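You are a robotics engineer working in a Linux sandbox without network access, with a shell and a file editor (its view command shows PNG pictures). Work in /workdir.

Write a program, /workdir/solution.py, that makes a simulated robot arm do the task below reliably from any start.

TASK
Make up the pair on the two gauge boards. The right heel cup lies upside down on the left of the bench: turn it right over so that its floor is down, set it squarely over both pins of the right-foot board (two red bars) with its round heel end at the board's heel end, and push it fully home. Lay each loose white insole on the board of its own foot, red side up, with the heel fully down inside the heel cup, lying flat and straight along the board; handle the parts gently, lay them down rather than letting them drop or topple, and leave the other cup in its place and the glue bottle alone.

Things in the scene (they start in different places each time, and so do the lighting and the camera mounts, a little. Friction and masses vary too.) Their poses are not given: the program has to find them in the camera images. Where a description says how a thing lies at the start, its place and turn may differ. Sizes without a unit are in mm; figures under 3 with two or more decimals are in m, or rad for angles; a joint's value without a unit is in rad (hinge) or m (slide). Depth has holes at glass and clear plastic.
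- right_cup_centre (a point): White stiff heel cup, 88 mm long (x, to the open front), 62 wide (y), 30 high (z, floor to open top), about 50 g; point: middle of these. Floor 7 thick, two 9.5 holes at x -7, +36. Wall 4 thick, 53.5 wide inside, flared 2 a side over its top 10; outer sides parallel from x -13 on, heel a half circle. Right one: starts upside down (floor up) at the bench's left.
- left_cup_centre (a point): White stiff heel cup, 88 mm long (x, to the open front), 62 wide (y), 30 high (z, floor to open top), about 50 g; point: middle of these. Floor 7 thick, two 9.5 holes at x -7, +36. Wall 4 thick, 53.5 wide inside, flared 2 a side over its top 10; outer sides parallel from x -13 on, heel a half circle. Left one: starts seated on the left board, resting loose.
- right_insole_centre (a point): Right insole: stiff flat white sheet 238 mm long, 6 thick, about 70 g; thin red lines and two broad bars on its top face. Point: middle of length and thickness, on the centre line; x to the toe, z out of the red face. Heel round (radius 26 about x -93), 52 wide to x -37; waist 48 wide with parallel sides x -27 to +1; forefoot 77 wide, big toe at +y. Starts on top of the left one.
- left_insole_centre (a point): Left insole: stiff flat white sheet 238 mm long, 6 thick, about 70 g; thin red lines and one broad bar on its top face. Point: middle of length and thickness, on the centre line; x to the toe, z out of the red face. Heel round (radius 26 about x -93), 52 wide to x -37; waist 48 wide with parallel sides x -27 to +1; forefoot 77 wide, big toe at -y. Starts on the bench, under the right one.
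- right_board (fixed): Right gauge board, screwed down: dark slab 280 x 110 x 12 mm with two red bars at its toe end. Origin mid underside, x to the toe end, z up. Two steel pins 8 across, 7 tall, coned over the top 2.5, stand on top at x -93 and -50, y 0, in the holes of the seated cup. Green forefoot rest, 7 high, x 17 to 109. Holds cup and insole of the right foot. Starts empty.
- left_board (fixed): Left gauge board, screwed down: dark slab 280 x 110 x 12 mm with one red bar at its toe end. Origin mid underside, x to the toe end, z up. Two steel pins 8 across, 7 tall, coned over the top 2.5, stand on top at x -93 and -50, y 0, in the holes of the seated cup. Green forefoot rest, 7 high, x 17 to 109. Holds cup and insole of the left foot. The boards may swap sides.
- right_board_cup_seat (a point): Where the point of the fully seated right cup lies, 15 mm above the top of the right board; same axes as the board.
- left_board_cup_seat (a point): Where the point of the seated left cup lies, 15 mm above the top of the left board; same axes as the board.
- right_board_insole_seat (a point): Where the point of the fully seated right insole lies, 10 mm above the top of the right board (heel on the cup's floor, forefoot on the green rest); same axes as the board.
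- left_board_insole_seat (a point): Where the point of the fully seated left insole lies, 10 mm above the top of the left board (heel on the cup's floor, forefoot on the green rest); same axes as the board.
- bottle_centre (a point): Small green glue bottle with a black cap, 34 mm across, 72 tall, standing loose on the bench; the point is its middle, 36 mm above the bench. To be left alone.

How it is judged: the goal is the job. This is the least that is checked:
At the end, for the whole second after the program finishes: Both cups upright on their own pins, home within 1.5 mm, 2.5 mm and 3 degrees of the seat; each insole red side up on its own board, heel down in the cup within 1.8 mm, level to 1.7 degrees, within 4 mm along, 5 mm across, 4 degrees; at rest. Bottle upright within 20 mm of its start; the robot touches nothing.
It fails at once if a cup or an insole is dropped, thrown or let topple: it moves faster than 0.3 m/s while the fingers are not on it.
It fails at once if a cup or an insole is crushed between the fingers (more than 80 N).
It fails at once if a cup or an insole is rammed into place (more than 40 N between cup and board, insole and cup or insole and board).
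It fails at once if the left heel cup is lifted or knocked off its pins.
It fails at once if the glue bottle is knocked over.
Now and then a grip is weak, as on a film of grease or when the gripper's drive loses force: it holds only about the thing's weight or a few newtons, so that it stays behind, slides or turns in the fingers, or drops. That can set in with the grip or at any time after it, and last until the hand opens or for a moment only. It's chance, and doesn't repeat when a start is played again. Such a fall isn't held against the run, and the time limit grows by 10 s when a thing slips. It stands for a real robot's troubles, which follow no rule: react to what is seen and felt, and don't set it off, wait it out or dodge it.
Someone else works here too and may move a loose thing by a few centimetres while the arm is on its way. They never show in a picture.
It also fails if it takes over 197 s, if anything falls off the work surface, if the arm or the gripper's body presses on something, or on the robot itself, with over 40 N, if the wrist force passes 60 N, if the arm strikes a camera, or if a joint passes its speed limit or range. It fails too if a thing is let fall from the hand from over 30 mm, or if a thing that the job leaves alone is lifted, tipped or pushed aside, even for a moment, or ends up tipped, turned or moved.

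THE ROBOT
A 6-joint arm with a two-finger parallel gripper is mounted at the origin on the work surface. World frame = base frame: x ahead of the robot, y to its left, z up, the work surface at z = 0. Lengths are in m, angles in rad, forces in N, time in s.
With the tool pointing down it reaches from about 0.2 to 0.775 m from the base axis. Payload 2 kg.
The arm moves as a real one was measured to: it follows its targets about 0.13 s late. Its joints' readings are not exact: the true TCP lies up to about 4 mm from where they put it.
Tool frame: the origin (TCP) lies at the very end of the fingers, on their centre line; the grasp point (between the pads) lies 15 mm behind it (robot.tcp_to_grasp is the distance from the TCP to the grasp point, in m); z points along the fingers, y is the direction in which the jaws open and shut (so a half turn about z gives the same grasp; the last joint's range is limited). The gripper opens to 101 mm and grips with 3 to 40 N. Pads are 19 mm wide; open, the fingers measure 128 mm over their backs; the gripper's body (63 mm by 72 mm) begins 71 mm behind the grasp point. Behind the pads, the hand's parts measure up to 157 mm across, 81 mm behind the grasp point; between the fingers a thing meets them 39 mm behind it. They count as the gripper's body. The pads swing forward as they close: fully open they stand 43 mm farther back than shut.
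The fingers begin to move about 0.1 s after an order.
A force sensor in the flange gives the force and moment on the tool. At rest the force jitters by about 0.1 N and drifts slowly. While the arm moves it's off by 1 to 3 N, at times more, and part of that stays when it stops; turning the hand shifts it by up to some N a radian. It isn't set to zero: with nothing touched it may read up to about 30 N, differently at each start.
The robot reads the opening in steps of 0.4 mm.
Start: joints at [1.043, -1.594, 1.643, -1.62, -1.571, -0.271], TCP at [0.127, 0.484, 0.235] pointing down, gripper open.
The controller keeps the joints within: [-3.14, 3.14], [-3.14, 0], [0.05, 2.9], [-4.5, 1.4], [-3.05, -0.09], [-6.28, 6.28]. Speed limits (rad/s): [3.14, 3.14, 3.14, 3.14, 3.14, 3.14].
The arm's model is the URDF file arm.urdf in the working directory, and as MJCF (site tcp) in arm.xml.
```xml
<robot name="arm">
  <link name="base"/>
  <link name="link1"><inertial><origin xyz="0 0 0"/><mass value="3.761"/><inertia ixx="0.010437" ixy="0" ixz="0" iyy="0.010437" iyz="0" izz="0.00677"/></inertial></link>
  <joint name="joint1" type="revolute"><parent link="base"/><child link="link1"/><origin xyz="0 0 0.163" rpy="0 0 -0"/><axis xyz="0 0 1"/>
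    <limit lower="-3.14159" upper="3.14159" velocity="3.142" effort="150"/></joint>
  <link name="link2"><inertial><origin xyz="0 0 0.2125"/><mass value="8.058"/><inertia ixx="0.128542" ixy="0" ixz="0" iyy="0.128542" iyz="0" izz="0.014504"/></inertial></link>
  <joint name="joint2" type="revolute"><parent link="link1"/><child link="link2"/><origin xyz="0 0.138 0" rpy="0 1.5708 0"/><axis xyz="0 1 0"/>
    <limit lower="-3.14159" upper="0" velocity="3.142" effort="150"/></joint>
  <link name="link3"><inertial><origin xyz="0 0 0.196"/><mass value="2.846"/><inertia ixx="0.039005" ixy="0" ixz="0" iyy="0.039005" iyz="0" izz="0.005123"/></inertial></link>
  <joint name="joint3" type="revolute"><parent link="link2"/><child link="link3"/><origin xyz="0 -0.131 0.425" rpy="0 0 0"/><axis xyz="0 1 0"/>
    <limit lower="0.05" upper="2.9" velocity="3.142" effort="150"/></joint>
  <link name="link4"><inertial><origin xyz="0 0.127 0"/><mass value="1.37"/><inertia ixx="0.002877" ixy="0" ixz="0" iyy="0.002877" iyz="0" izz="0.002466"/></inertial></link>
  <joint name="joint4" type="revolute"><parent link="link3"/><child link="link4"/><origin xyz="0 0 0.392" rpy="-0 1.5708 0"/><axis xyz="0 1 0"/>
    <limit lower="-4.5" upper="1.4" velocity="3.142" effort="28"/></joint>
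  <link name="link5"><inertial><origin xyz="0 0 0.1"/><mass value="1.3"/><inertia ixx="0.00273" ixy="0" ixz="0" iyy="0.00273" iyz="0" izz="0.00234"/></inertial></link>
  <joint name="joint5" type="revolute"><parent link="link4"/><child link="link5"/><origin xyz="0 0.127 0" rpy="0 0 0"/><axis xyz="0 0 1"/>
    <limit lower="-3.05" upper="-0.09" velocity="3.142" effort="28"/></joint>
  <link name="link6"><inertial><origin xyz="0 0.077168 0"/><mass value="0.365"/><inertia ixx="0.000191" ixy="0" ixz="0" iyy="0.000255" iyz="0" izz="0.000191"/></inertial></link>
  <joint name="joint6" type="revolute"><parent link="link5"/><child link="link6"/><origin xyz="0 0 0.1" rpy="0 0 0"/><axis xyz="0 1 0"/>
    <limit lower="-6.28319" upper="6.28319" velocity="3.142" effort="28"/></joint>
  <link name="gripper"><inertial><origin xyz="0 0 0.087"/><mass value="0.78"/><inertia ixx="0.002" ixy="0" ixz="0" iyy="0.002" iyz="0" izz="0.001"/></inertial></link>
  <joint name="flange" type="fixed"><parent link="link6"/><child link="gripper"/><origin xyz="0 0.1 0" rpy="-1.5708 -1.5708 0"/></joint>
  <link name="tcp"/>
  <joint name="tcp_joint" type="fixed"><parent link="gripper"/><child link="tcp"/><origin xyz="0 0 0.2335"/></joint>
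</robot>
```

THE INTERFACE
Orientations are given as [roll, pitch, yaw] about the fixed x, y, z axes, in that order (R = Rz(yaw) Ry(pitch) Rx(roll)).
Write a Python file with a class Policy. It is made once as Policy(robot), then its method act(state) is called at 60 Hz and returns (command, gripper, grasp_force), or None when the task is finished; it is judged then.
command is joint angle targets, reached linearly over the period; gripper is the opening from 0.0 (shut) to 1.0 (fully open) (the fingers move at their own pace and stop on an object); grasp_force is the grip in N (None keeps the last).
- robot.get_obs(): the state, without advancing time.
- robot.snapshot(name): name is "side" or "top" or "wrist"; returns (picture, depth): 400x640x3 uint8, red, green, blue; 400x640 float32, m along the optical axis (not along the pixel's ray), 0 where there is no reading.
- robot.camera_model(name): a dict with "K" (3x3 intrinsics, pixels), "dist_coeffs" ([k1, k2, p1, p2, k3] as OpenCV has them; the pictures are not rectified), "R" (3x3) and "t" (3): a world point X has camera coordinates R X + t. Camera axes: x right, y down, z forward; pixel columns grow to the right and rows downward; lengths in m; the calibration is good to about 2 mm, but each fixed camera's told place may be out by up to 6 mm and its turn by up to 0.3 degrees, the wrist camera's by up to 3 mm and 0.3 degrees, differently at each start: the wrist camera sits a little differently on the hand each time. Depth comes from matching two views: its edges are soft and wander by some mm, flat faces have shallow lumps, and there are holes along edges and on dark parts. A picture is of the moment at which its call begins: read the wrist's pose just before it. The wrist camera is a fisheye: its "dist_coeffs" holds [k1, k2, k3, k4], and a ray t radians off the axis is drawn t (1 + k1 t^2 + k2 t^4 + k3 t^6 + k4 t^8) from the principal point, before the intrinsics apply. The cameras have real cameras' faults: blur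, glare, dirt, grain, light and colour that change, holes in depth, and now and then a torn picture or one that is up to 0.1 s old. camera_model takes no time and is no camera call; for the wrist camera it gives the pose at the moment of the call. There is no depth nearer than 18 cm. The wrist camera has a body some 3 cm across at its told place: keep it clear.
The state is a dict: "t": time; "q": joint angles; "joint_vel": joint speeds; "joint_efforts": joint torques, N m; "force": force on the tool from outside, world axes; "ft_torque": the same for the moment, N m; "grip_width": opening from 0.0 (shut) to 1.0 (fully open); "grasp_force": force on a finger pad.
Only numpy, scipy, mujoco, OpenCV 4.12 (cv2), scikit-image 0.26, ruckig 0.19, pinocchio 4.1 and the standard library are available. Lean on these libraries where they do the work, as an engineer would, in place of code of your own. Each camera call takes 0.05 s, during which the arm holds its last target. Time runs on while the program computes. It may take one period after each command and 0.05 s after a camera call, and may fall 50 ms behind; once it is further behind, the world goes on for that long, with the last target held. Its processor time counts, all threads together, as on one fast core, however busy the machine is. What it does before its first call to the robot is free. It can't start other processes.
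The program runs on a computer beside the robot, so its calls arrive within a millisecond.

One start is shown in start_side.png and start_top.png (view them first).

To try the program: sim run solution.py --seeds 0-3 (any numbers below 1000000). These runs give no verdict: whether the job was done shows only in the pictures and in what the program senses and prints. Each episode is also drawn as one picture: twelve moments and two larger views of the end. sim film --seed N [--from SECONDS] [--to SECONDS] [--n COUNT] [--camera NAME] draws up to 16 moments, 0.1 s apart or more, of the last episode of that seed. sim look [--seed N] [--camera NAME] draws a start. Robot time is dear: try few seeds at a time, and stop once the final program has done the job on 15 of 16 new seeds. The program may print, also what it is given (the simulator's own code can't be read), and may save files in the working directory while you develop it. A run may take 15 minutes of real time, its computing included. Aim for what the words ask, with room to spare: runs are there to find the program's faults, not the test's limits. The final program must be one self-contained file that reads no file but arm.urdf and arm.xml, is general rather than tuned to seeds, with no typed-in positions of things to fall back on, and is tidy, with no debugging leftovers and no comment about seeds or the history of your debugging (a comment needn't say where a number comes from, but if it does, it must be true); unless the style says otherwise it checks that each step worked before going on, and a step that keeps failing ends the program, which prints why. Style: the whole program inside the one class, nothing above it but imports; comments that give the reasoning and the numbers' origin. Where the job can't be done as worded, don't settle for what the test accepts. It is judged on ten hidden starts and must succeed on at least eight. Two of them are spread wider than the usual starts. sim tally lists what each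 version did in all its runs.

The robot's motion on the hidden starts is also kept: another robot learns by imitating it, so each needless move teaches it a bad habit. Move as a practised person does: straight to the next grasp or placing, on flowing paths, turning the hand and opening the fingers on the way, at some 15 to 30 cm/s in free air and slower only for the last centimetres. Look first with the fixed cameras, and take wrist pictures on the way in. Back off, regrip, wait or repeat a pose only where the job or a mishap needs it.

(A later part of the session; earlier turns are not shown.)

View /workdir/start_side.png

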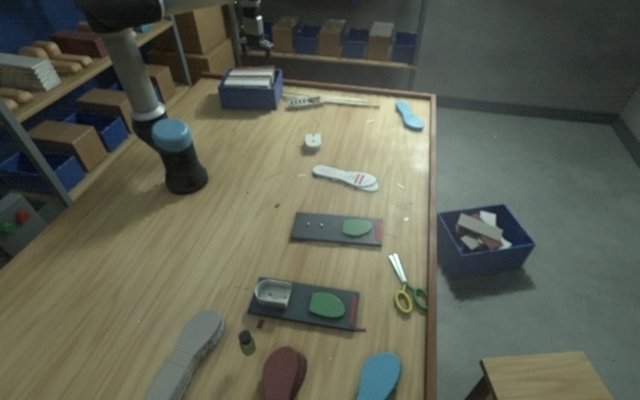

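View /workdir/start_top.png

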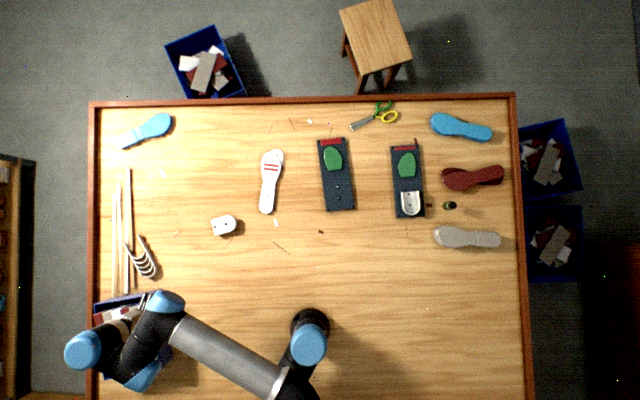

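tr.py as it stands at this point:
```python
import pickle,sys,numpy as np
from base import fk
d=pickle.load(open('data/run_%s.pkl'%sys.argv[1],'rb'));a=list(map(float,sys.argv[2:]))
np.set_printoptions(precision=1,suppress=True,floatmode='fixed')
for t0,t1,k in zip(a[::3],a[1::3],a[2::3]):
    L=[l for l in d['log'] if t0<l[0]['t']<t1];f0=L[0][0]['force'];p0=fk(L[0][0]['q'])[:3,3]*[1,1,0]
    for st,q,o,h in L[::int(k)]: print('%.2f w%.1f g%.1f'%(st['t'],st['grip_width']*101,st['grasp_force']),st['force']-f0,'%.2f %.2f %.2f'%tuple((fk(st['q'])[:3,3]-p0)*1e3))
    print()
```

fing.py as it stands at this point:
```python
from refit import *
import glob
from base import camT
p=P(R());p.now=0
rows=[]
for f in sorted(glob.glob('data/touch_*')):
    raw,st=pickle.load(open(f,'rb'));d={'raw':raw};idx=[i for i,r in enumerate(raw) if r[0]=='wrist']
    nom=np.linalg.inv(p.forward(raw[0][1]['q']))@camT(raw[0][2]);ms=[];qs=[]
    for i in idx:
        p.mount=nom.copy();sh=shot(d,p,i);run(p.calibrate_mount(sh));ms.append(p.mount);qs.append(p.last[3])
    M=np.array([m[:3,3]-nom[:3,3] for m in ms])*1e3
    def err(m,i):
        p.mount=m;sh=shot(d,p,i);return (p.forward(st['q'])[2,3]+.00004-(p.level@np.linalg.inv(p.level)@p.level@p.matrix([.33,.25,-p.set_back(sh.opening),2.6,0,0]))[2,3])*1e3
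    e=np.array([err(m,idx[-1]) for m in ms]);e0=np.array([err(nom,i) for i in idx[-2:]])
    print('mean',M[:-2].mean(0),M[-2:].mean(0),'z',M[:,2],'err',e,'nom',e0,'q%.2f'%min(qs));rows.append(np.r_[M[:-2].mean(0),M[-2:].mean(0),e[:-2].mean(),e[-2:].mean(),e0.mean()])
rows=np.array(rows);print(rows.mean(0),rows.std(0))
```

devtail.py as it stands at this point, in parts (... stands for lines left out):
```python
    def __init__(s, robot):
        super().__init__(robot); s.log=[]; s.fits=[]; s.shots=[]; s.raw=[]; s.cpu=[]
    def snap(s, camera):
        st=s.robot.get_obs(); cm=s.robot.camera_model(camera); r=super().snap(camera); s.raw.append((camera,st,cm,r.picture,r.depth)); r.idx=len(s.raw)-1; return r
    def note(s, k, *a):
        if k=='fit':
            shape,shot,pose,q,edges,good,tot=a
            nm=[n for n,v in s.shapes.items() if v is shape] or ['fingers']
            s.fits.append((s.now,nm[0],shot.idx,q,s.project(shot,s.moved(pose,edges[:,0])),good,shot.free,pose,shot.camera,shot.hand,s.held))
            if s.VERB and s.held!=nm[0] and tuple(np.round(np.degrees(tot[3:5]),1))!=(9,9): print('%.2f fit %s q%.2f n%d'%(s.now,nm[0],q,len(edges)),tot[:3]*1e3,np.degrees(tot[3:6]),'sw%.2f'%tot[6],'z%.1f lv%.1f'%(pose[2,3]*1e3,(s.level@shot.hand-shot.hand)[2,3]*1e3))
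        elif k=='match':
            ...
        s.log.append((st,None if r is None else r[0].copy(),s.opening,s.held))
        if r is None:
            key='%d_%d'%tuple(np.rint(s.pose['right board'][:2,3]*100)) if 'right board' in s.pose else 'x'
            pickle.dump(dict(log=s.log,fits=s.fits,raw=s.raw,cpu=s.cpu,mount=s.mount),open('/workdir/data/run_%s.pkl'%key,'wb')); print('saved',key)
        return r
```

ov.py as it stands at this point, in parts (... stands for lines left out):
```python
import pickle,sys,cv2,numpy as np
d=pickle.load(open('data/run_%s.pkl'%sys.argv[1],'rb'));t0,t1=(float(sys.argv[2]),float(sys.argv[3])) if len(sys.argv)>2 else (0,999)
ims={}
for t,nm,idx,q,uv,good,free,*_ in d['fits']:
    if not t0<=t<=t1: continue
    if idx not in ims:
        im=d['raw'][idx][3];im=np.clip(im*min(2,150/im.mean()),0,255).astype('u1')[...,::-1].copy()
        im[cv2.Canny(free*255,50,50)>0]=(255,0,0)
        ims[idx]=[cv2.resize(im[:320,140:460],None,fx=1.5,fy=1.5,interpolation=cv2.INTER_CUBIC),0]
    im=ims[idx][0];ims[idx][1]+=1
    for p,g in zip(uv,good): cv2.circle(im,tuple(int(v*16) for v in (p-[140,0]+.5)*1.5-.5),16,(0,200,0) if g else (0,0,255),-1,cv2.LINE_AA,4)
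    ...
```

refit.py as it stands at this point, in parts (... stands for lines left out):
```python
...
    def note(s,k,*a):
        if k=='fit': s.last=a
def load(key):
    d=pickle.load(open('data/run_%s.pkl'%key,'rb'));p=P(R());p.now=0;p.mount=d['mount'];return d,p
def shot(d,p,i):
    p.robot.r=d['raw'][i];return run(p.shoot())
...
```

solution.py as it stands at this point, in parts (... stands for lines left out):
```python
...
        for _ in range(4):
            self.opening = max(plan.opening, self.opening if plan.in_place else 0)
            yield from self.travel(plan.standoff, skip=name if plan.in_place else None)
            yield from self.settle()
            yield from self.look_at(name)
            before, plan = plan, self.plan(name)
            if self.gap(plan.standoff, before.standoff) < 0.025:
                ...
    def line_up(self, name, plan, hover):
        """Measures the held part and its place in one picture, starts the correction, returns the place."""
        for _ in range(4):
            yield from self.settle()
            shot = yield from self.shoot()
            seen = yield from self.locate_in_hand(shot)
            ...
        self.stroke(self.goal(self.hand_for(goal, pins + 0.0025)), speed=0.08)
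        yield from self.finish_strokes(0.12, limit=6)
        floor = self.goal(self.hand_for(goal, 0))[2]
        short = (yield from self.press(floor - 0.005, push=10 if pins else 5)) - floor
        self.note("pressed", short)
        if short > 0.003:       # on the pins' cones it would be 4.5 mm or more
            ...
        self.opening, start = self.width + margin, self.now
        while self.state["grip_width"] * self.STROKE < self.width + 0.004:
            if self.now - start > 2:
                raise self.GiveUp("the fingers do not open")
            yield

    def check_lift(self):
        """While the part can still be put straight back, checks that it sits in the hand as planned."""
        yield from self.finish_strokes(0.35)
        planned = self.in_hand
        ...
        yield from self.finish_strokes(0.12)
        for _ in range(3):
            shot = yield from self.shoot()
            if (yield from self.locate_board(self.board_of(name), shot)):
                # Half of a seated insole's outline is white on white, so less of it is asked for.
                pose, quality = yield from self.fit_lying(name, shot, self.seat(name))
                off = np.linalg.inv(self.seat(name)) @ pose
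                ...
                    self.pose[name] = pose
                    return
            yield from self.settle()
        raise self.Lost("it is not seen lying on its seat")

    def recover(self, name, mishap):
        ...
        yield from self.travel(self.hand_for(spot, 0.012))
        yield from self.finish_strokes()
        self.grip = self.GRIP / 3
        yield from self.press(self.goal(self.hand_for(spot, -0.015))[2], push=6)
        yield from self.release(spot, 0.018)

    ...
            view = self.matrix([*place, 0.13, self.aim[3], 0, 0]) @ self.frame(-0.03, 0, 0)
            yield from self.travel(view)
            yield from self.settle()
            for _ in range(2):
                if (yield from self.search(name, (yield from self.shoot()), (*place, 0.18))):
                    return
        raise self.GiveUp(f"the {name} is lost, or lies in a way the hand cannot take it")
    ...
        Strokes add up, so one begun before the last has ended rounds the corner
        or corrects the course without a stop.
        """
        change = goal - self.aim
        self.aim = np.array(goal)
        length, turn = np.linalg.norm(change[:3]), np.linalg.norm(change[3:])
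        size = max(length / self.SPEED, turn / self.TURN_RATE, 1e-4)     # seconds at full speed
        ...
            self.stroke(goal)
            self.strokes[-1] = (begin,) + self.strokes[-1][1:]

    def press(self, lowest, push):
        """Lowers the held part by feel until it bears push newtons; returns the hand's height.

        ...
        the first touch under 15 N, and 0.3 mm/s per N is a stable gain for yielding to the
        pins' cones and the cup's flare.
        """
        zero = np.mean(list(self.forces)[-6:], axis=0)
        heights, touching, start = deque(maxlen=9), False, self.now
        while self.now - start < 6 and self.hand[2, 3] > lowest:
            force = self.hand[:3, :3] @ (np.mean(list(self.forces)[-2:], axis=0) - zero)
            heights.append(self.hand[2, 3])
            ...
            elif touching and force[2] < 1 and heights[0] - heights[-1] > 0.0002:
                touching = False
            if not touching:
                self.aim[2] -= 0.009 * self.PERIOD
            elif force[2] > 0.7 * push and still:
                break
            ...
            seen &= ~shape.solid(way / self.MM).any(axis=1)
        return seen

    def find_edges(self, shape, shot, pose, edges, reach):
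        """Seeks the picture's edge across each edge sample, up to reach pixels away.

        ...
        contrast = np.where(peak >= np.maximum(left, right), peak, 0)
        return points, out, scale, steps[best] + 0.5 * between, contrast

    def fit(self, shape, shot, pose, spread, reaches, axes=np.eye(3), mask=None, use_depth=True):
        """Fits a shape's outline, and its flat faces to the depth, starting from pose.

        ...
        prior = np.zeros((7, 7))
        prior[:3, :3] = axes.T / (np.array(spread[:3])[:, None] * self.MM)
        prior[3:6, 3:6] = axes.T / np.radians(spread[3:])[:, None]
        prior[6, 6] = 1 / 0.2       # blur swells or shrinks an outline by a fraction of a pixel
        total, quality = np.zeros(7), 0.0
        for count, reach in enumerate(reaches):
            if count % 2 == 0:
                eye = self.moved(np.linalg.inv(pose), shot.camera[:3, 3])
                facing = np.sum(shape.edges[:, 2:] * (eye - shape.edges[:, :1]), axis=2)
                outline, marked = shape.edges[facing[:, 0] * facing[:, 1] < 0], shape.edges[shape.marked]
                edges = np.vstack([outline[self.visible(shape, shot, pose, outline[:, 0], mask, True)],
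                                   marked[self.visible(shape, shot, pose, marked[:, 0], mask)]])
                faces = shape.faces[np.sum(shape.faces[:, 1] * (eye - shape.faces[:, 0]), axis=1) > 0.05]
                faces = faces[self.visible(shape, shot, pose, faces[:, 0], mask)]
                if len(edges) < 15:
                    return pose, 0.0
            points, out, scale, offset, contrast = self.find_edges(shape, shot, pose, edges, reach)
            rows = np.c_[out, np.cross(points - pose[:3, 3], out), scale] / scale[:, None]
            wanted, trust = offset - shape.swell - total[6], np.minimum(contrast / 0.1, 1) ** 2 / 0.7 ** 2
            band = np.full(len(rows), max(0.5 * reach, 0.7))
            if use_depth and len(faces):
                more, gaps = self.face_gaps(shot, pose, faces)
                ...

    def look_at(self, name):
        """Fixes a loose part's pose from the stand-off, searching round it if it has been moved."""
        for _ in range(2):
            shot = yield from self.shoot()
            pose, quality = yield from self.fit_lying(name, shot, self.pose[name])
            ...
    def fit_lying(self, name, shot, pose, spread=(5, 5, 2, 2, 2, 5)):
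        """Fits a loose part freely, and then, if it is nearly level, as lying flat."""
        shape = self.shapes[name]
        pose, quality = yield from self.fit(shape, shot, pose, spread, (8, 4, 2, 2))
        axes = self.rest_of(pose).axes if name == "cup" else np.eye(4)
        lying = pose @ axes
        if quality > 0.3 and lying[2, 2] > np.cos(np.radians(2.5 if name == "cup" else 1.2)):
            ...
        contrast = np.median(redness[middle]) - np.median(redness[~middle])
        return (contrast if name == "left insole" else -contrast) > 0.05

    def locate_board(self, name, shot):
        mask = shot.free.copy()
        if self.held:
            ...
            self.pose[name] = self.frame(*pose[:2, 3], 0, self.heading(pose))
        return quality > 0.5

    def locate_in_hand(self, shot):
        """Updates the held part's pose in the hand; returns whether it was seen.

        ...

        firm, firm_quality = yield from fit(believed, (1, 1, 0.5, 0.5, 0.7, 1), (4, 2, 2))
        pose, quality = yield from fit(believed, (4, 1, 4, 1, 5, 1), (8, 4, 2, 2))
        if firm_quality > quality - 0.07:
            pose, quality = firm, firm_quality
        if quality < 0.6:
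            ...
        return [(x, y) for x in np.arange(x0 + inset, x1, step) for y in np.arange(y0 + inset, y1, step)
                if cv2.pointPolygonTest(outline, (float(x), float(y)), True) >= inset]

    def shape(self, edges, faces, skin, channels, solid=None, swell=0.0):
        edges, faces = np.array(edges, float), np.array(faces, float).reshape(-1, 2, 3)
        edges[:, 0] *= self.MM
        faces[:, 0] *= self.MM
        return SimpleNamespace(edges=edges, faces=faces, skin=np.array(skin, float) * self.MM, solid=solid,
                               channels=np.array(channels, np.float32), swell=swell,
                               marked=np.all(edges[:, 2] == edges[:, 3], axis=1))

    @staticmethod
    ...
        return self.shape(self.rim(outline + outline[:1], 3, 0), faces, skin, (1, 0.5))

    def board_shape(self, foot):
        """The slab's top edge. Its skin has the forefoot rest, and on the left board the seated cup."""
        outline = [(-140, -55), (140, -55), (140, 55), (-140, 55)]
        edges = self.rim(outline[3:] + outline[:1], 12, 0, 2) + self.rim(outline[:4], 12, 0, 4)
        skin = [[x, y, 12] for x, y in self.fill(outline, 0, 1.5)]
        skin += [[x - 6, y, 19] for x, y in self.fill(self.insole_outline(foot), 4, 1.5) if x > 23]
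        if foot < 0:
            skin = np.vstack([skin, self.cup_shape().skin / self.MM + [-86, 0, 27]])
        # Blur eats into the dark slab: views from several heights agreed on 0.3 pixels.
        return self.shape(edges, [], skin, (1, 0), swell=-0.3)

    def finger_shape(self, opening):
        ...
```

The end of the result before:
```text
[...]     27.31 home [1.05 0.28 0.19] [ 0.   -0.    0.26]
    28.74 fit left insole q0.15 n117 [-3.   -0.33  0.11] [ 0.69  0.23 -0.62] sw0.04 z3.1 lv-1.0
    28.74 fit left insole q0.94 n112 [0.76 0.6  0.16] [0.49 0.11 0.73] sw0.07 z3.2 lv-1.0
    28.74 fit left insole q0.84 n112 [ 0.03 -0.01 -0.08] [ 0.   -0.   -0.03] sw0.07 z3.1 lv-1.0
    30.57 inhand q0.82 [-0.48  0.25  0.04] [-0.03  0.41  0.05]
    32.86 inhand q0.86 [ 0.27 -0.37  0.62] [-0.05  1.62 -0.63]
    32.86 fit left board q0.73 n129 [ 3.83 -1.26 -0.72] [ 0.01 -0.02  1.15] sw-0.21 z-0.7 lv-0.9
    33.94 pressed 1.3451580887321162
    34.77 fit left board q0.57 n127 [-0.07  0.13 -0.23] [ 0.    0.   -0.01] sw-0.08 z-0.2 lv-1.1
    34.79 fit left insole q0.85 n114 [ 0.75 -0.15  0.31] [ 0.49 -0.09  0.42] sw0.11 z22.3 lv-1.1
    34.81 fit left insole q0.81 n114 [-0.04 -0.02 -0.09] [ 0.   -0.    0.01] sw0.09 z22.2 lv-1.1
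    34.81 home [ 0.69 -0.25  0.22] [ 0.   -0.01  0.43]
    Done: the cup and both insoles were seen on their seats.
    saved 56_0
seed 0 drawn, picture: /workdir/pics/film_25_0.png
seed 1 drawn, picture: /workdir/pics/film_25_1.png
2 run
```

```bash
cd /workdir; ls -la data/run*; python tr.py 56_0 13.4 14.9 3 25.3 26.6 4 6.6 7.2 3; python ov.py 56_0 3 35
```

View /workdir/pics/m.png

```text
-rw-r--r-- 1 agent agent 67108864 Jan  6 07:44 data/run_49_-27.pkl
-rw-r--r-- 1 agent agent 49473102 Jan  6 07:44 data/run_56_0.pkl
13.41 w61.6 g24.4 [0.0 0.0 0.0] 0.00 0.00 21.15
13.46 w61.6 g24.4 [0.5 0.6 0.7] -0.07 0.06 20.04
13.51 w61.6 g24.4 [0.3 1.0 1.2] -0.04 0.06 19.54
13.56 w61.6 g24.4 [0.5 0.7 0.9] -0.03 0.08 19.20
13.61 w61.6 g24.4 [0.6 0.4 0.5] -0.05 0.10 18.80
13.66 w61.6 g24.4 [0.7 0.6 0.6] -0.01 0.04 18.45
13.71 w61.6 g24.4 [0.2 0.7 0.3] -0.02 0.06 17.99
13.76 w61.6 g24.4 [0.4 0.9 0.5] -0.01 0.03 17.57
13.81 w61.6 g24.4 [ 0.9  0.4 -0.0] 0.00 0.08 17.14
13.86 w61.6 g24.4 [ 0.5  1.1 -0.3] -0.03 0.08 16.66
13.91 w61.6 g24.4 [0.3 0.6 0.2] -0.02 0.05 16.21
13.96 w61.6 g24.5 [-0.7  1.9  0.9] -0.00 0.08 15.78
14.01 w61.6 g24.4 [-0.4  1.4  0.6] -0.08 0.16 15.27
14.06 w61.6 g24.4 [-0.6  1.9  0.7] -0.09 0.23 14.78
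14.11 w61.6 g24.4 [-0.7  1.6  1.1] -0.10 0.22 14.35
14.16 w61.6 g24.4 [-0.7  2.2  1.4] -0.12 0.23 13.87
14.21 w61.6 g24.4 [-0.7  2.0  1.3] -0.12 0.27 13.41
14.26 w61.6 g24.4 [-0.9  1.5  1.4] -0.14 0.27 12.93
14.31 w61.6 g24.4 [-1.0  2.0  1.0] -0.11 0.23 12.51
14.36 w61.6 g24.4 [-1.6  1.9  1.1] -0.13 0.27 12.05
14.41 w61.6 g24.4 [-1.5  2.2  0.8] -0.14 0.27 11.59
14.46 w61.6 g25.9 [-11.4   4.3  13.4] 0.00 0.29 11.33
14.51 w61.6 g25.8 [-16.1   4.6  19.2] 0.14 0.37 11.29
14.56 w61.6 g24.8 [-8.0  3.9 11.2] 0.13 0.36 11.38
14.61 w61.6 g24.0 [-1.9  3.2  5.2] 0.03 0.41 11.38
14.66 w61.6 g23.8 [-0.6  2.1  3.4] -0.12 0.30 11.40
14.71 w64.9 g0.0 [0.0 0.7 1.0] -0.33 0.17 11.27
14.76 w71.1 g0.0 [0.2 0.9 1.0] -0.43 0.17 11.23
14.81 w74.1 g0.0 [0.4 0.4 0.6] -0.44 0.21 11.22
14.86 w77.0 g0.0 [0.2 0.6 1.1] -0.42 0.17 11.21

25.31 w47.3 g17.9 [0.0 0.0 0.0] 0.00 0.00 28.00
25.38 w47.3 g17.9 [-1.0  1.0 -0.9] -0.02 0.00 22.65
25.44 w47.3 g17.9 [-0.6  0.2 -0.6] -0.04 0.06 18.17
25.51 w47.3 g17.9 [ 0.1  0.9 -1.7] -0.10 0.05 15.49
25.57 w47.7 g8.8 [-0.4  0.5 -0.3] -0.09 0.02 14.50
25.64 w47.7 g7.8 [-0.3  0.3  1.2] 0.00 0.03 14.09
25.71 w47.7 g8.0 [0.5 0.8 1.2] 0.10 0.05 13.74
25.77 w47.7 g8.0 [-0.2  1.0  1.6] 0.18 0.01 13.25
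25.84 w47.7 g8.0 [0.1 1.1 1.3] 0.15 0.05 12.65
25.91 w47.7 g8.0 [-0.3  1.2  1.0] 0.17 0.01 12.06
25.98 w47.7 g8.0 [0.1 0.9 0.9] 0.16 0.05 11.44
26.04 w47.7 g8.0 [0.1 0.1 1.4] 0.16 -0.00 10.87
26.11 w47.7 g8.0 [-0.1  0.2  1.1] 0.13 0.02 10.26
26.18 w47.7 g8.0 [-0.4  0.8  0.9] 0.17 0.00 9.68
26.24 w47.7 g8.0 [0.2 0.7 0.9] 0.15 0.02 9.06
26.31 w47.7 g8.0 [0.3 0.4 1.0] 0.16 0.01 8.46
26.38 w47.7 g8.0 [-0.2  0.7  0.8] 0.16 0.03 7.86
26.44 w47.7 g8.0 [-0.4  0.4  1.1] 0.14 0.01 7.24
26.51 w47.7 g15.7 [-2.6  0.9 10.7] 0.46 -0.07 7.07
26.57 w50.6 g0.0 [-0.6  0.3 -0.0] 0.38 -0.05 6.70

6.61 w61.6 g24.8 [0.0 0.0 0.0] 0.00 0.00 16.43
6.66 w61.6 g24.8 [-0.3 -0.3  0.3] -0.08 -0.04 14.50
6.71 w61.6 g24.8 [-1.0 -0.8  1.1] -0.16 -0.06 12.88
6.76 w61.6 g24.8 [ 0.1 -0.4  0.5] -0.22 -0.09 11.92
6.81 w61.6 g24.8 [0.4 0.2 0.2] -0.20 -0.06 11.46
6.86 w61.6 g24.8 [0.4 0.6 0.4] -0.16 -0.02 11.22
6.91 w61.6 g25.0 [-0.7 -0.0  3.6] -0.12 -0.05 10.87
6.96 w61.6 g25.2 [-1.0  0.4  7.0] 0.07 -0.01 10.83
7.01 w61.6 g25.1 [-0.1 -0.6  5.6] 0.10 -0.02 10.84
7.06 w61.6 g24.9 [ 0.7 -0.4  3.9] 0.11 -0.05 10.86
7.11 w61.6 g24.9 [ 1.1 -0.2  3.6] 0.10 -0.04 10.90
7.16 w63.1 g0.0 [ 0.6 -0.0  1.0] 0.05 -0.05 10.83
```

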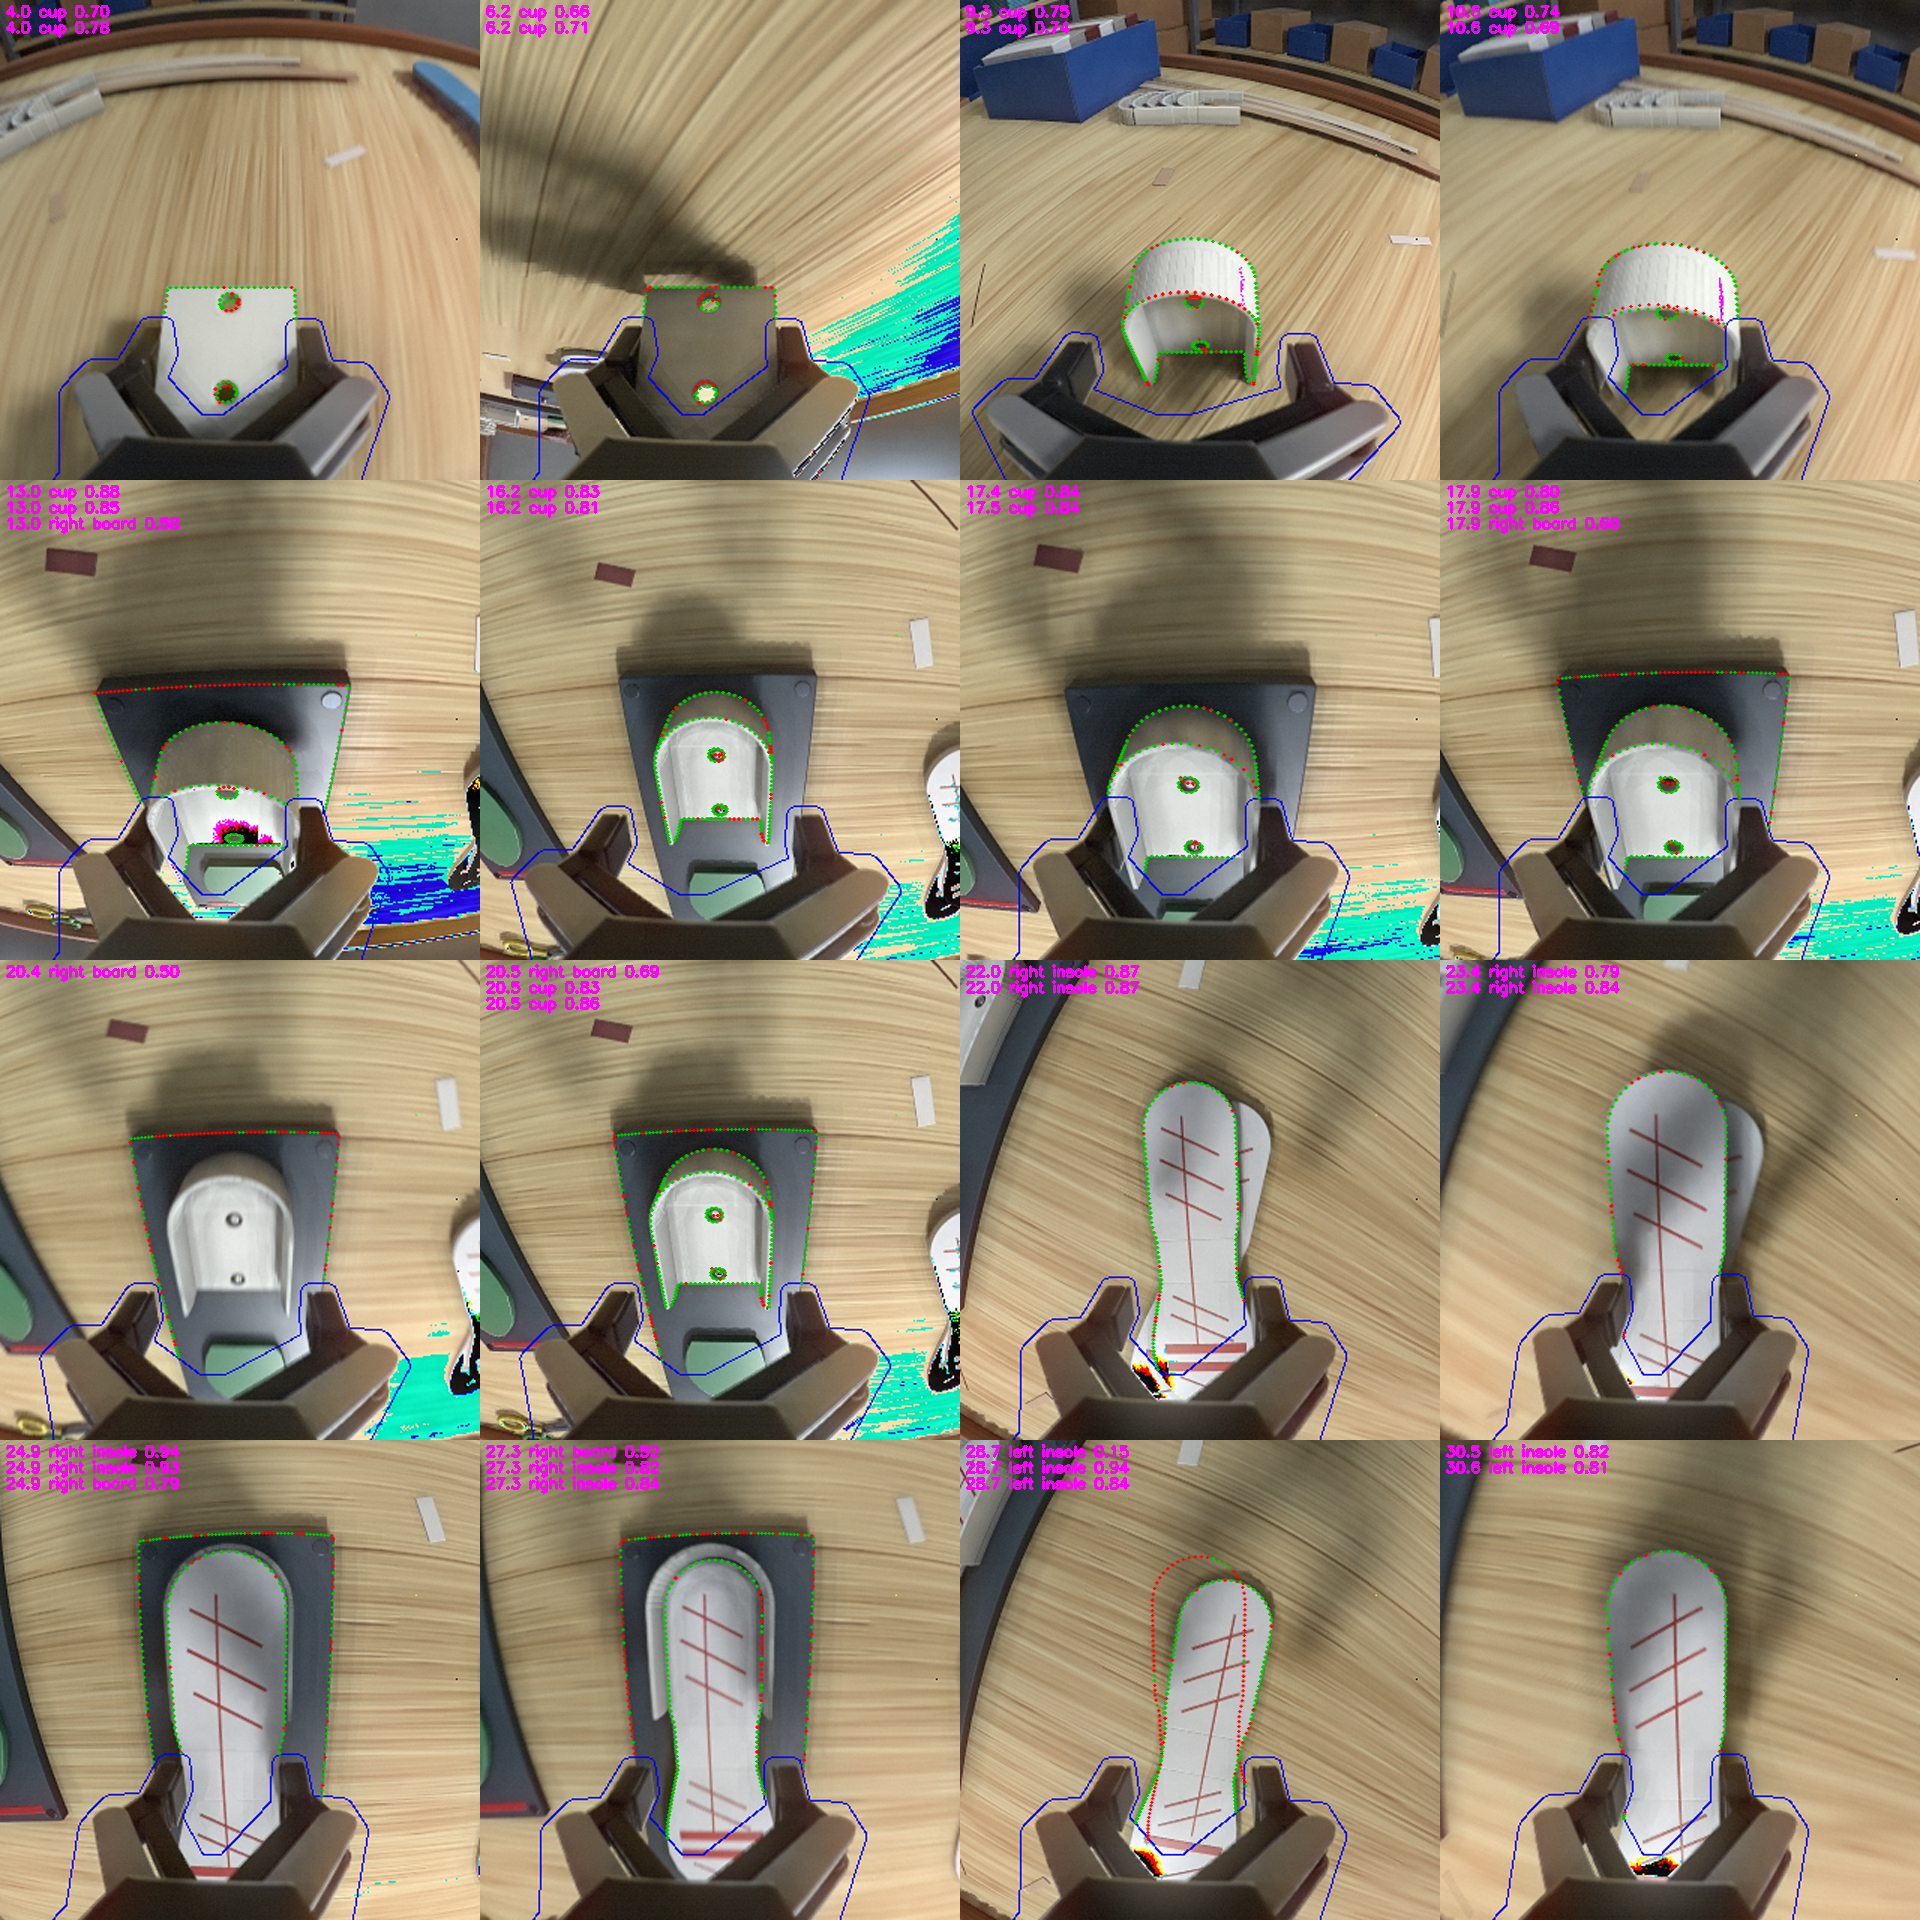

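```bash
cd /workdir; python - <<'E'
exec(open('ed.py').read())
between("    def find_edges","    def fit(self",'''    def profiles(self, shape, shot, pose, edges, reach):
        """Scans the picture across each edge sample, reach pixels to either side in half pixels.

        Returns how each change of pose (shift, turn) moves the samples outward in pixels, and along
        each scan the edge's contrast and the brightness.
        """
        edges = edges @ pose[:3, :3].T
        points = edges[:, 0] + pose[:3, 3]
        sight = points - shot.camera[:3, 3]
        out = np.cross(edges[:, 1], sight)
        out *= (np.sign(np.sum(out * (edges[:, 2] + edges[:, 3]), axis=1)) / np.linalg.norm(out, axis=1))[:, None]
        scale = np.linalg.norm(sight, axis=1) / self.lenses["wrist"].K[0, 0]
        steps = np.arange(-reach - 2, reach + 2.1, 0.5)
        pixels = self.project(shot, points[:, None] + out[:, None] * np.outer(scale, steps)[..., None])
        scan = cv2.remap(shot.channels, pixels, None, cv2.INTER_CUBIC)
        fall = scan[:, 3:-5] - scan[:, 5:-3]
        # The cup's shaded walls take the bench's colour and may be lighter or darker than it.
        fall = (np.abs(fall) if shape.solid else np.maximum(fall, 0)) @ shape.channels
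        inner, outer = scan[:, :-8, 1], scan[:, 8:, 1]
        light = 0.25 + 0.75 * scan[..., 1].mean(axis=1, keepdims=True)      # edges in shade count as much
        rows = np.c_[out, np.cross(edges[:, 0], out)] / scale[:, None]
        return rows, fall / light, (inner - outer) / (inner + outer + 0.02)

    def find_edges(self, shape, shot, pose, edges, reach):
        """The offset in pixels, and the contrast, of the likeliest edge on each scan."""
        rows, contrast, brighter_inside = self.profiles(shape, shot, pose, edges, reach)
        steps, each = np.arange(-reach, reach + 0.1, 0.5), np.arange(len(edges))
        best = 1 + np.argmax((contrast * np.exp(-0.5 * (steps / reach) ** 2))[:, 1:-1], axis=1)
        left, peak, right = contrast[each, best - 1], contrast[each, best], contrast[each, best + 1]
        between = np.clip(0.5 * (left - right) / np.minimum(left + right - 2 * peak, -1e-6), -1, 1)
        # Blur carries an edge toward its dark side: fits of the slab and the cup showed by how much.
        offset = steps[best] + 0.5 * between - self.BLEED * brighter_inside[each, best]
        return rows, offset, np.where(peak >= np.maximum(left, right), peak, 0)

    def sweep(self, shape, shot, pose, mask):
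        """The shift (to 10 mm) and turn (to 4 degrees) over the bench that puts most of the outline on edges.

        Counting edges rather than following the strongest keeps a neighbour's outline from capturing the fit.
        """
        edges = self.in_view(shape, shot, pose, mask)[0]
        if len(edges) < 15:
            return pose
        rows, contrast, _ = self.profiles(shape, shot, pose, edges, 22)
        support = cv2.dilate(np.clip(contrast - 0.03, 0, 0.09).astype(np.float32), np.ones((1, 3)))
        moves = np.mgrid[-10:11, -10:11, -4:5].reshape(3, -1).T * [self.MM, self.MM, np.radians(1)]
        cells = np.clip(np.rint(2 * cv2.gemm(moves, rows[:, [0, 1, 5]].T, 1, None, 0)) + 44, 0, 88).astype(int)
        x, y, yaw = moves[np.argmax(support[np.arange(len(edges)), cells].sum(axis=1))]
        return self.frame(*(pose[:3, 3] + [x, y, 0]), yaw) @ self.frame(*-pose[:3, 3]) @ pose

    def in_view(self, shape, shot, pose, mask):
        """The edge samples and face samples that the camera should see."""
        eye = self.moved(np.linalg.inv(pose), shot.camera[:3, 3])
        facing = np.sum(shape.edges[:, 2:] * (eye - shape.edges[:, :1]), axis=2)
        outline, marked = shape.edges[facing[:, 0] * facing[:, 1] < 0], shape.edges[shape.marked]
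        faces = shape.faces[np.sum(shape.faces[:, 1] * (eye - shape.faces[:, 0]), axis=1) > 0.05]
        return (np.vstack([outline[self.visible(shape, shot, pose, outline[:, 0], mask, True)],
                           marked[self.visible(shape, shot, pose, marked[:, 0], mask)]]),
                faces[self.visible(shape, shot, pose, faces[:, 0], mask)])

''')
between('''                eye = self.moved(np.linalg.inv(pose), shot.camera[:3, 3])
                facing''','''                if len(edges) < 15:
                    return pose, 0.0''','''                edges, faces = self.in_view(shape, shot, pose, mask)
''')
between("            points, out, scale, offset, contrast =","            band = np.full",'''            rows, offset, contrast = self.find_edges(shape, shot, pose, edges, reach)
            rows = np.c_[rows, np.ones(len(rows))]
            wanted, trust = offset - total[6], np.minimum(contrast / 0.1, 1) ** 2 / 0.7 ** 2
''')
rep("# blur swells or shrinks an outline by a fraction of a pixel","# the outline may be swollen or shrunk by a fraction of a pixel")
rep(", solid=None, swell=0.0):",", solid=None):")
rep(" swell=swell,\n","\n")
rep("# Blur eats into the dark slab: views from several heights agreed on 0.3 pixels.\n        return self.shape(edges, [], skin, (1, 0), swell=-0.3)","return self.shape(edges, [], skin, (1, 0.5))")
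rep('''"""The slab's top edge. Its skin has the forefoot rest, and on the left board the seated cup."""''','''"""The slab's top edge and the rest's back edge. On the left board the skin includes the cup."""''')
rep("self.rim(outline[:4], 12, 0, 4)\n","self.rim(outline, 12, 0, 4)\n        edges += self.rim([(17, 20), (17, -20)], 19, 0, 2)\n")
rep("    TRIES = 5 ","    BLEED = 0.8\n    TRIES = 5 ")
between("    def locate_board","    def locate_in_hand",'''    def locate_board(self, name, shot, under=None):
        """Updates a board's pose, leaving out what the held part or the part lying on it hides."""
        mask, shape = shot.free.copy(), self.shapes[name]
        cover = shot.hand @ self.in_hand if self.held else self.pose[under]
        if self.held or under != "cup":
            self.blank(mask, shot, self.moved(cover, self.shapes[self.held or under].edges[:, 0]))
        pose = self.sweep(shape, shot, self.pose[name], mask)
        pose, quality = yield from self.fit(shape, shot, pose, (3, 3, 0.7, 0.1, 0.1, 2), (3, 2, 2), mask=mask)
        if quality > 0.45:
            self.pose[name] = self.frame(*pose[:2, 3], 0, self.heading(pose))
        return quality > 0.45

''')
rep('''        pose, quality = yield from self.fit(shape, shot, pose, spread, (8, 4, 2, 2))
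        axes = self.rest_of''','''        pose = self.sweep(shape, shot, pose, shot.free)
        pose, quality = yield from self.fit(shape, shot, pose, spread, (5, 3, 2, 2))
        axes = self.rest_of''')
rep("if firm_quality > quality - 0.07:","if firm_quality > quality - 0.12:")
between("            if (yield from self.locate_board(self.board_of(name), shot)):\n                # Half","            yield from self.settle()\n        raise self.Lost",'''            yield from self.locate_board(self.board_of(name), shot, under=name)
            pose, quality = yield from self.fit_lying(name, shot, self.seat(name))
            off = np.linalg.inv(self.seat(name)) @ pose
            turn = np.degrees(Rotation.from_matrix(off[:3, :3]).as_rotvec())
            self.note("home", off[:3, 3], turn)
            limits = [2, 2, 1.5, 2.5, 2.5, 3] if name == "cup" else [3, 3.5, 1.5, 1.5, 1.2, 3]
            # Half of a seated insole's outline is white on white, so less of it is asked for.
            if quality > 0.4 and np.all(np.abs(np.append(off[:3, 3] / self.MM, turn)) < limits):
                self.pose[name] = pose
                return
''')
rep('''        raise self.Lost("it is not seen lying on its seat")''','''        if quality > 0.55:
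            self.pose[name] = pose
            raise self.Mishap("it lies beside its seat")
        raise self.Lost("it is not seen lying on its seat")''')
rep('''        change = goal - self.aim
''','''        self.now = self.robot.get_obs()["t"]        # time may have run on during a computation
        change = goal - self.aim
''')
rep('''                raise self.GiveUp("the fingers do not open")
            yield
''','''                raise self.GiveUp("the fingers do not open")
            yield
        self.forces.clear()     # the load coming off is no collision
        yield
''')
rep("(yield from self.press(floor - 0.005, push=10 if pins else 5)) - floor","(yield from self.press(floor, 0.002, push=10 if pins else 5)) - floor")
rep("self.press(self.goal(self.hand_for(spot, -0.015))[2], push=6)","self.press(self.goal(self.hand_for(spot, 0))[2], 0.012, push=6)")
between("    def press(","        zero = np.mean",'''    def press(self, floor, beyond, push):
        """Lowers the held part by feel until it bears push newtons; returns the hand's height.

        It is expected to touch down with the hand at floor; a weak grip builds no force, so the
        hand goes no more than beyond past that. Held parts were measured to give 1 mm for 10 to
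        40 N: with the arm's delay 5 mm/s keeps the touch-down near 10 N, and 0.3 mm/s per N is
        a stable gain for yielding to the pins' cones and the cup's flare.
        """
''')
rep("self.hand[2, 3] > lowest:","self.hand[2, 3] > floor - beyond:")
rep("self.aim[2] -= 0.009 * self.PERIOD","self.aim[2] -= (0.01 if abs(heights[-1] - floor) > 0.0028 else 0.005) * self.PERIOD")
rep('''            for _ in range(2):
                if (yield from self.search(name, (yield from self.shoot()), (*place, 0.18))):''','''            for _ in range(2):
                if (yield from self.search(name, (yield from self.shoot()), (*place, 0.18))):''')
save()
s=open('devtail.py').read()
s=s.replace("r.picture,r.depth)); r.idx","cv2.imencode('.png',r.picture)[1] if 0 else r.picture,(np.minimum(r.depth,3)*2e4).astype('u2'))); r.idx")
s=s.replace("good,shot.free,pose","good,None,pose")
s=s.replace("pickle.dump(dict(log=s.log,fits=s.fits,raw=s.raw,cpu=s.cpu,mount=s.mount),open('/workdir/data/run_%s.pkl'%key,'wb'));","pickle.dump(dict(log=s.log,fits=s.fits,n=len(s.raw),cpu=s.cpu,mount=s.mount,pose=s.pose,fixtures=getattr(s,'fixtures',0)),open('/workdir/data/run_%s.pkl'%key,'wb'))\n            for k in range(0,len(s.raw),30): pickle.dump(s.raw[k:k+30],open('/workdir/data/raw_%s_%d.pkl'%(key,k),'wb'))\n           ")
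open('devtail.py','w').write(s)
open('rl.py','w').write('''import pickle
def rl(key):
    d=pickle.load(open('data/run_%s.pkl'%key,'rb'))
    if 'raw' not in d: d['raw']=[r[:4]+(r[4].astype('f4')/2e4,) for k in range(0,d['n'],30) for r in pickle.load(open('data/raw_%s_%d.pkl'%(key,k),'rb'))]
    return d
''')
for f in('ov.py','refit.py'):
    s=open(f).read()
    s='from rl import rl\n'+s.replace("pickle.load(open('data/run_%s.pkl'%sys.argv[1],'rb'))","rl(sys.argv[1])").replace("pickle.load(open('data/run_%s.pkl'%key,'rb'))","rl(key)").replace("min(2,150/im.mean())","float(min(2,150/im.mean()))").replace("        im[cv2.Canny(free*255,50,50)>0]=(255,0,0)\n","")
    open(f,'w').write(s)
E
cat > bleed.py <<'E'
from refit import *
d,p=load('56_0')
last={}
for f in d['fits']:
    if f[3]>.5 and f[1]!='fingers': last[(f[2],f[1])]=f
for B in (0,.5,1.):
    p.BLEED=B;out={}
    for (i,nm),f in last.items():
        sh=shot(d,p,i);mask=sh.free.copy()
        if 'board' in nm and f[10]: p.blank(mask,sh,p.moved(last[(i,f[10])][7],p.shapes[f[10]].edges[:,0]))
        T,q=run(p.fit(p.shapes[nm],sh,f[7],(3,3,3,.2,.2,2),(3,2,2),mask=mask,use_depth=False))
        if f[10]!=nm: out.setdefault(nm,[]).append((round(T[2,3]*1e3,1).item(),round(q,2).item()))
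    print(B);[print('  ',k,v) for k,v in out.items()]
E
python bleed.py; for b in 0 0.8; do sed -i "s/^p=P(R());p.now=0.*/p=P(R());p.now=0;p.BLEED=$b/" fing.py; python fing.py | cut -c1-200| sed 's/z \[.*err/err/'; done
```

```text
0
   cup [(14.1, 0.8), (16.9, 0.87), (45.8, 0.78), (28.6, 0.87), (28.7, 0.88)]
   right board [(-0.0, 0.79), (-3.0, 0.82), (-0.6, 0.72), (-3.9, 0.87), (-2.7, 0.68)]
   right insole [(11.2, 0.97), (23.2, 0.83)]
   left insole [(4.9, 0.96), (22.1, 0.85)]
   left board [(-3.2, 0.9), (-2.2, 0.59)]
0.5
   cup [(14.6, 0.74), (16.6, 0.82), (45.9, 0.73), (28.3, 0.87), (28.4, 0.86)]
   right board [(0.1, 0.79), (-2.8, 0.85), (-0.1, 0.77), (-3.6, 0.89), (-2.7, 0.64)]
   right insole [(10.9, 0.94), (23.3, 0.81)]
   left insole [(4.5, 0.93), (22.4, 0.86)]
   left board [(-2.7, 0.83), (-2.0, 0.6)]
1.0
   cup [(15.1, 0.71), (16.6, 0.82), (45.9, 0.75), (28.0, 0.84), (28.2, 0.86)]
   right board [(0.2, 0.66), (-2.5, 0.84), (0.5, 0.74), (-3.2, 0.89), (-1.7, 0.66)]
   right insole [(10.5, 0.91), (23.3, 0.81)]
   left insole [(4.3, 0.98), (22.8, 0.8)]
   left board [(-2.4, 0.84), (-1.0, 0.62)]
mean [-1.35  0.5   0.89] [-1.21  0.41  0.6 ] err [-0.1  -0.15 -0.13 -0.06 -0.05 -0.42 -0.34] nom [-0.97 -0.99] q0.79
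mean [-0.25 -1.34  0.07] [-0.1  -1.46  0.06] err [-0.23 -0.22 -0.25 -0.27 -0.25 -0.3  -0.21] nom [-0.28 -0.31] q0.82
mean [ 1.15 -0.48 -0.37] [ 1.24 -0.53 -0.45] err [-0.36 -0.27 -0.42 -0.34 -0.26 -0.35 -0.48] nom [0.02 0.03] q0.79
mean [-0.81  2.97  0.9 ] [-0.53  2.87  0.75] err [0.64 0.66 0.68 0.67 0.68 0.54 0.45] nom [-0.28 -0.26] q0.79
mean [1.19 0.69 0.8 ] [1.39 0.56 0.65] err [-0.7  -0.71 -0.64 -0.68 -0.68 -0.8  -0.87] nom [-1.49 -1.49] q0.81
mean [-2.15  0.39  0.54] [-1.78  0.51  0.33] err [-0.13 -0.14 -0.2  -0.13 -0.13 -0.39 -0.34] nom [-0.69 -0.69] q0.81
mean [ 1.34 -0.2   1.27] [ 1.51 -0.33  0.97] err [ 0.29  0.28  0.2   0.23  0.15 -0.06 -0.09] nom [-1.04 -1.05] q0.80
mean [ 0.7   1.7  -0.94] [ 0.38  1.68 -0.56] err [1.19 1.24 1.18 1.21 1.23 1.58 1.6 ] nom [2.16 2.14] q0.84
[-0.02  0.53  0.39  0.11  0.46  0.29  0.08 -0.03 -0.32] [1.23 1.25 0.7  1.16 1.25 0.53 0.57 0.71 1.04]
mean [-1.39  0.51  0.69] [-1.36  0.43  0.26] err [-0.29 -0.26 -0.37 -0.22 -0.26 -0.75 -0.68] nom [-0.97 -0.99] q0.75
mean [-0.25 -1.34 -0.19] [-0.24 -1.47 -0.07] err [-0.55 -0.47 -0.5  -0.44 -0.53 -0.42 -0.34] nom [-0.28 -0.31] q0.76
mean [ 1.14 -0.46 -0.56] [ 1.15 -0.5  -0.55] err [-0.55 -0.51 -0.55 -0.43 -0.53 -0.54 -0.47] nom [0.02 0.03] q0.80
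mean [-0.79  2.95  0.78] [-0.59  2.89  0.63] err [0.47 0.49 0.58 0.56 0.61 0.41 0.35] nom [-0.28 -0.26] q0.75
mean [1.16 0.7  0.67] [1.23 0.58 0.54] err [-0.79 -0.86 -0.75 -0.85 -0.81 -0.83 -1.05] nom [-1.49 -1.49] q0.79
mean [-2.17  0.29  0.34] [-1.89  0.5   0.18] err [-0.31 -0.36 -0.29 -0.37 -0.36 -0.49 -0.54] nom [-0.69 -0.69] q0.81
mean [ 1.39 -0.2   1.05] [ 1.35 -0.33  0.89] err [ 0.01  0.    0.05 -0.02  0.04 -0.09 -0.21] nom [-1.04 -1.05] q0.80
mean [ 0.7   1.7  -1.12] [ 0.33  1.7  -0.99] err [1.06 1.06 1.05 0.99 1.03 1.09 1.25] nom [2.16 2.14] q0.74
[-0.03  0.52  0.21 -0.    0.48  0.11 -0.11 -0.21 -0.32] [1.25 1.24 0.71 1.15 1.26 0.59 0.57 0.64 1.04]
```

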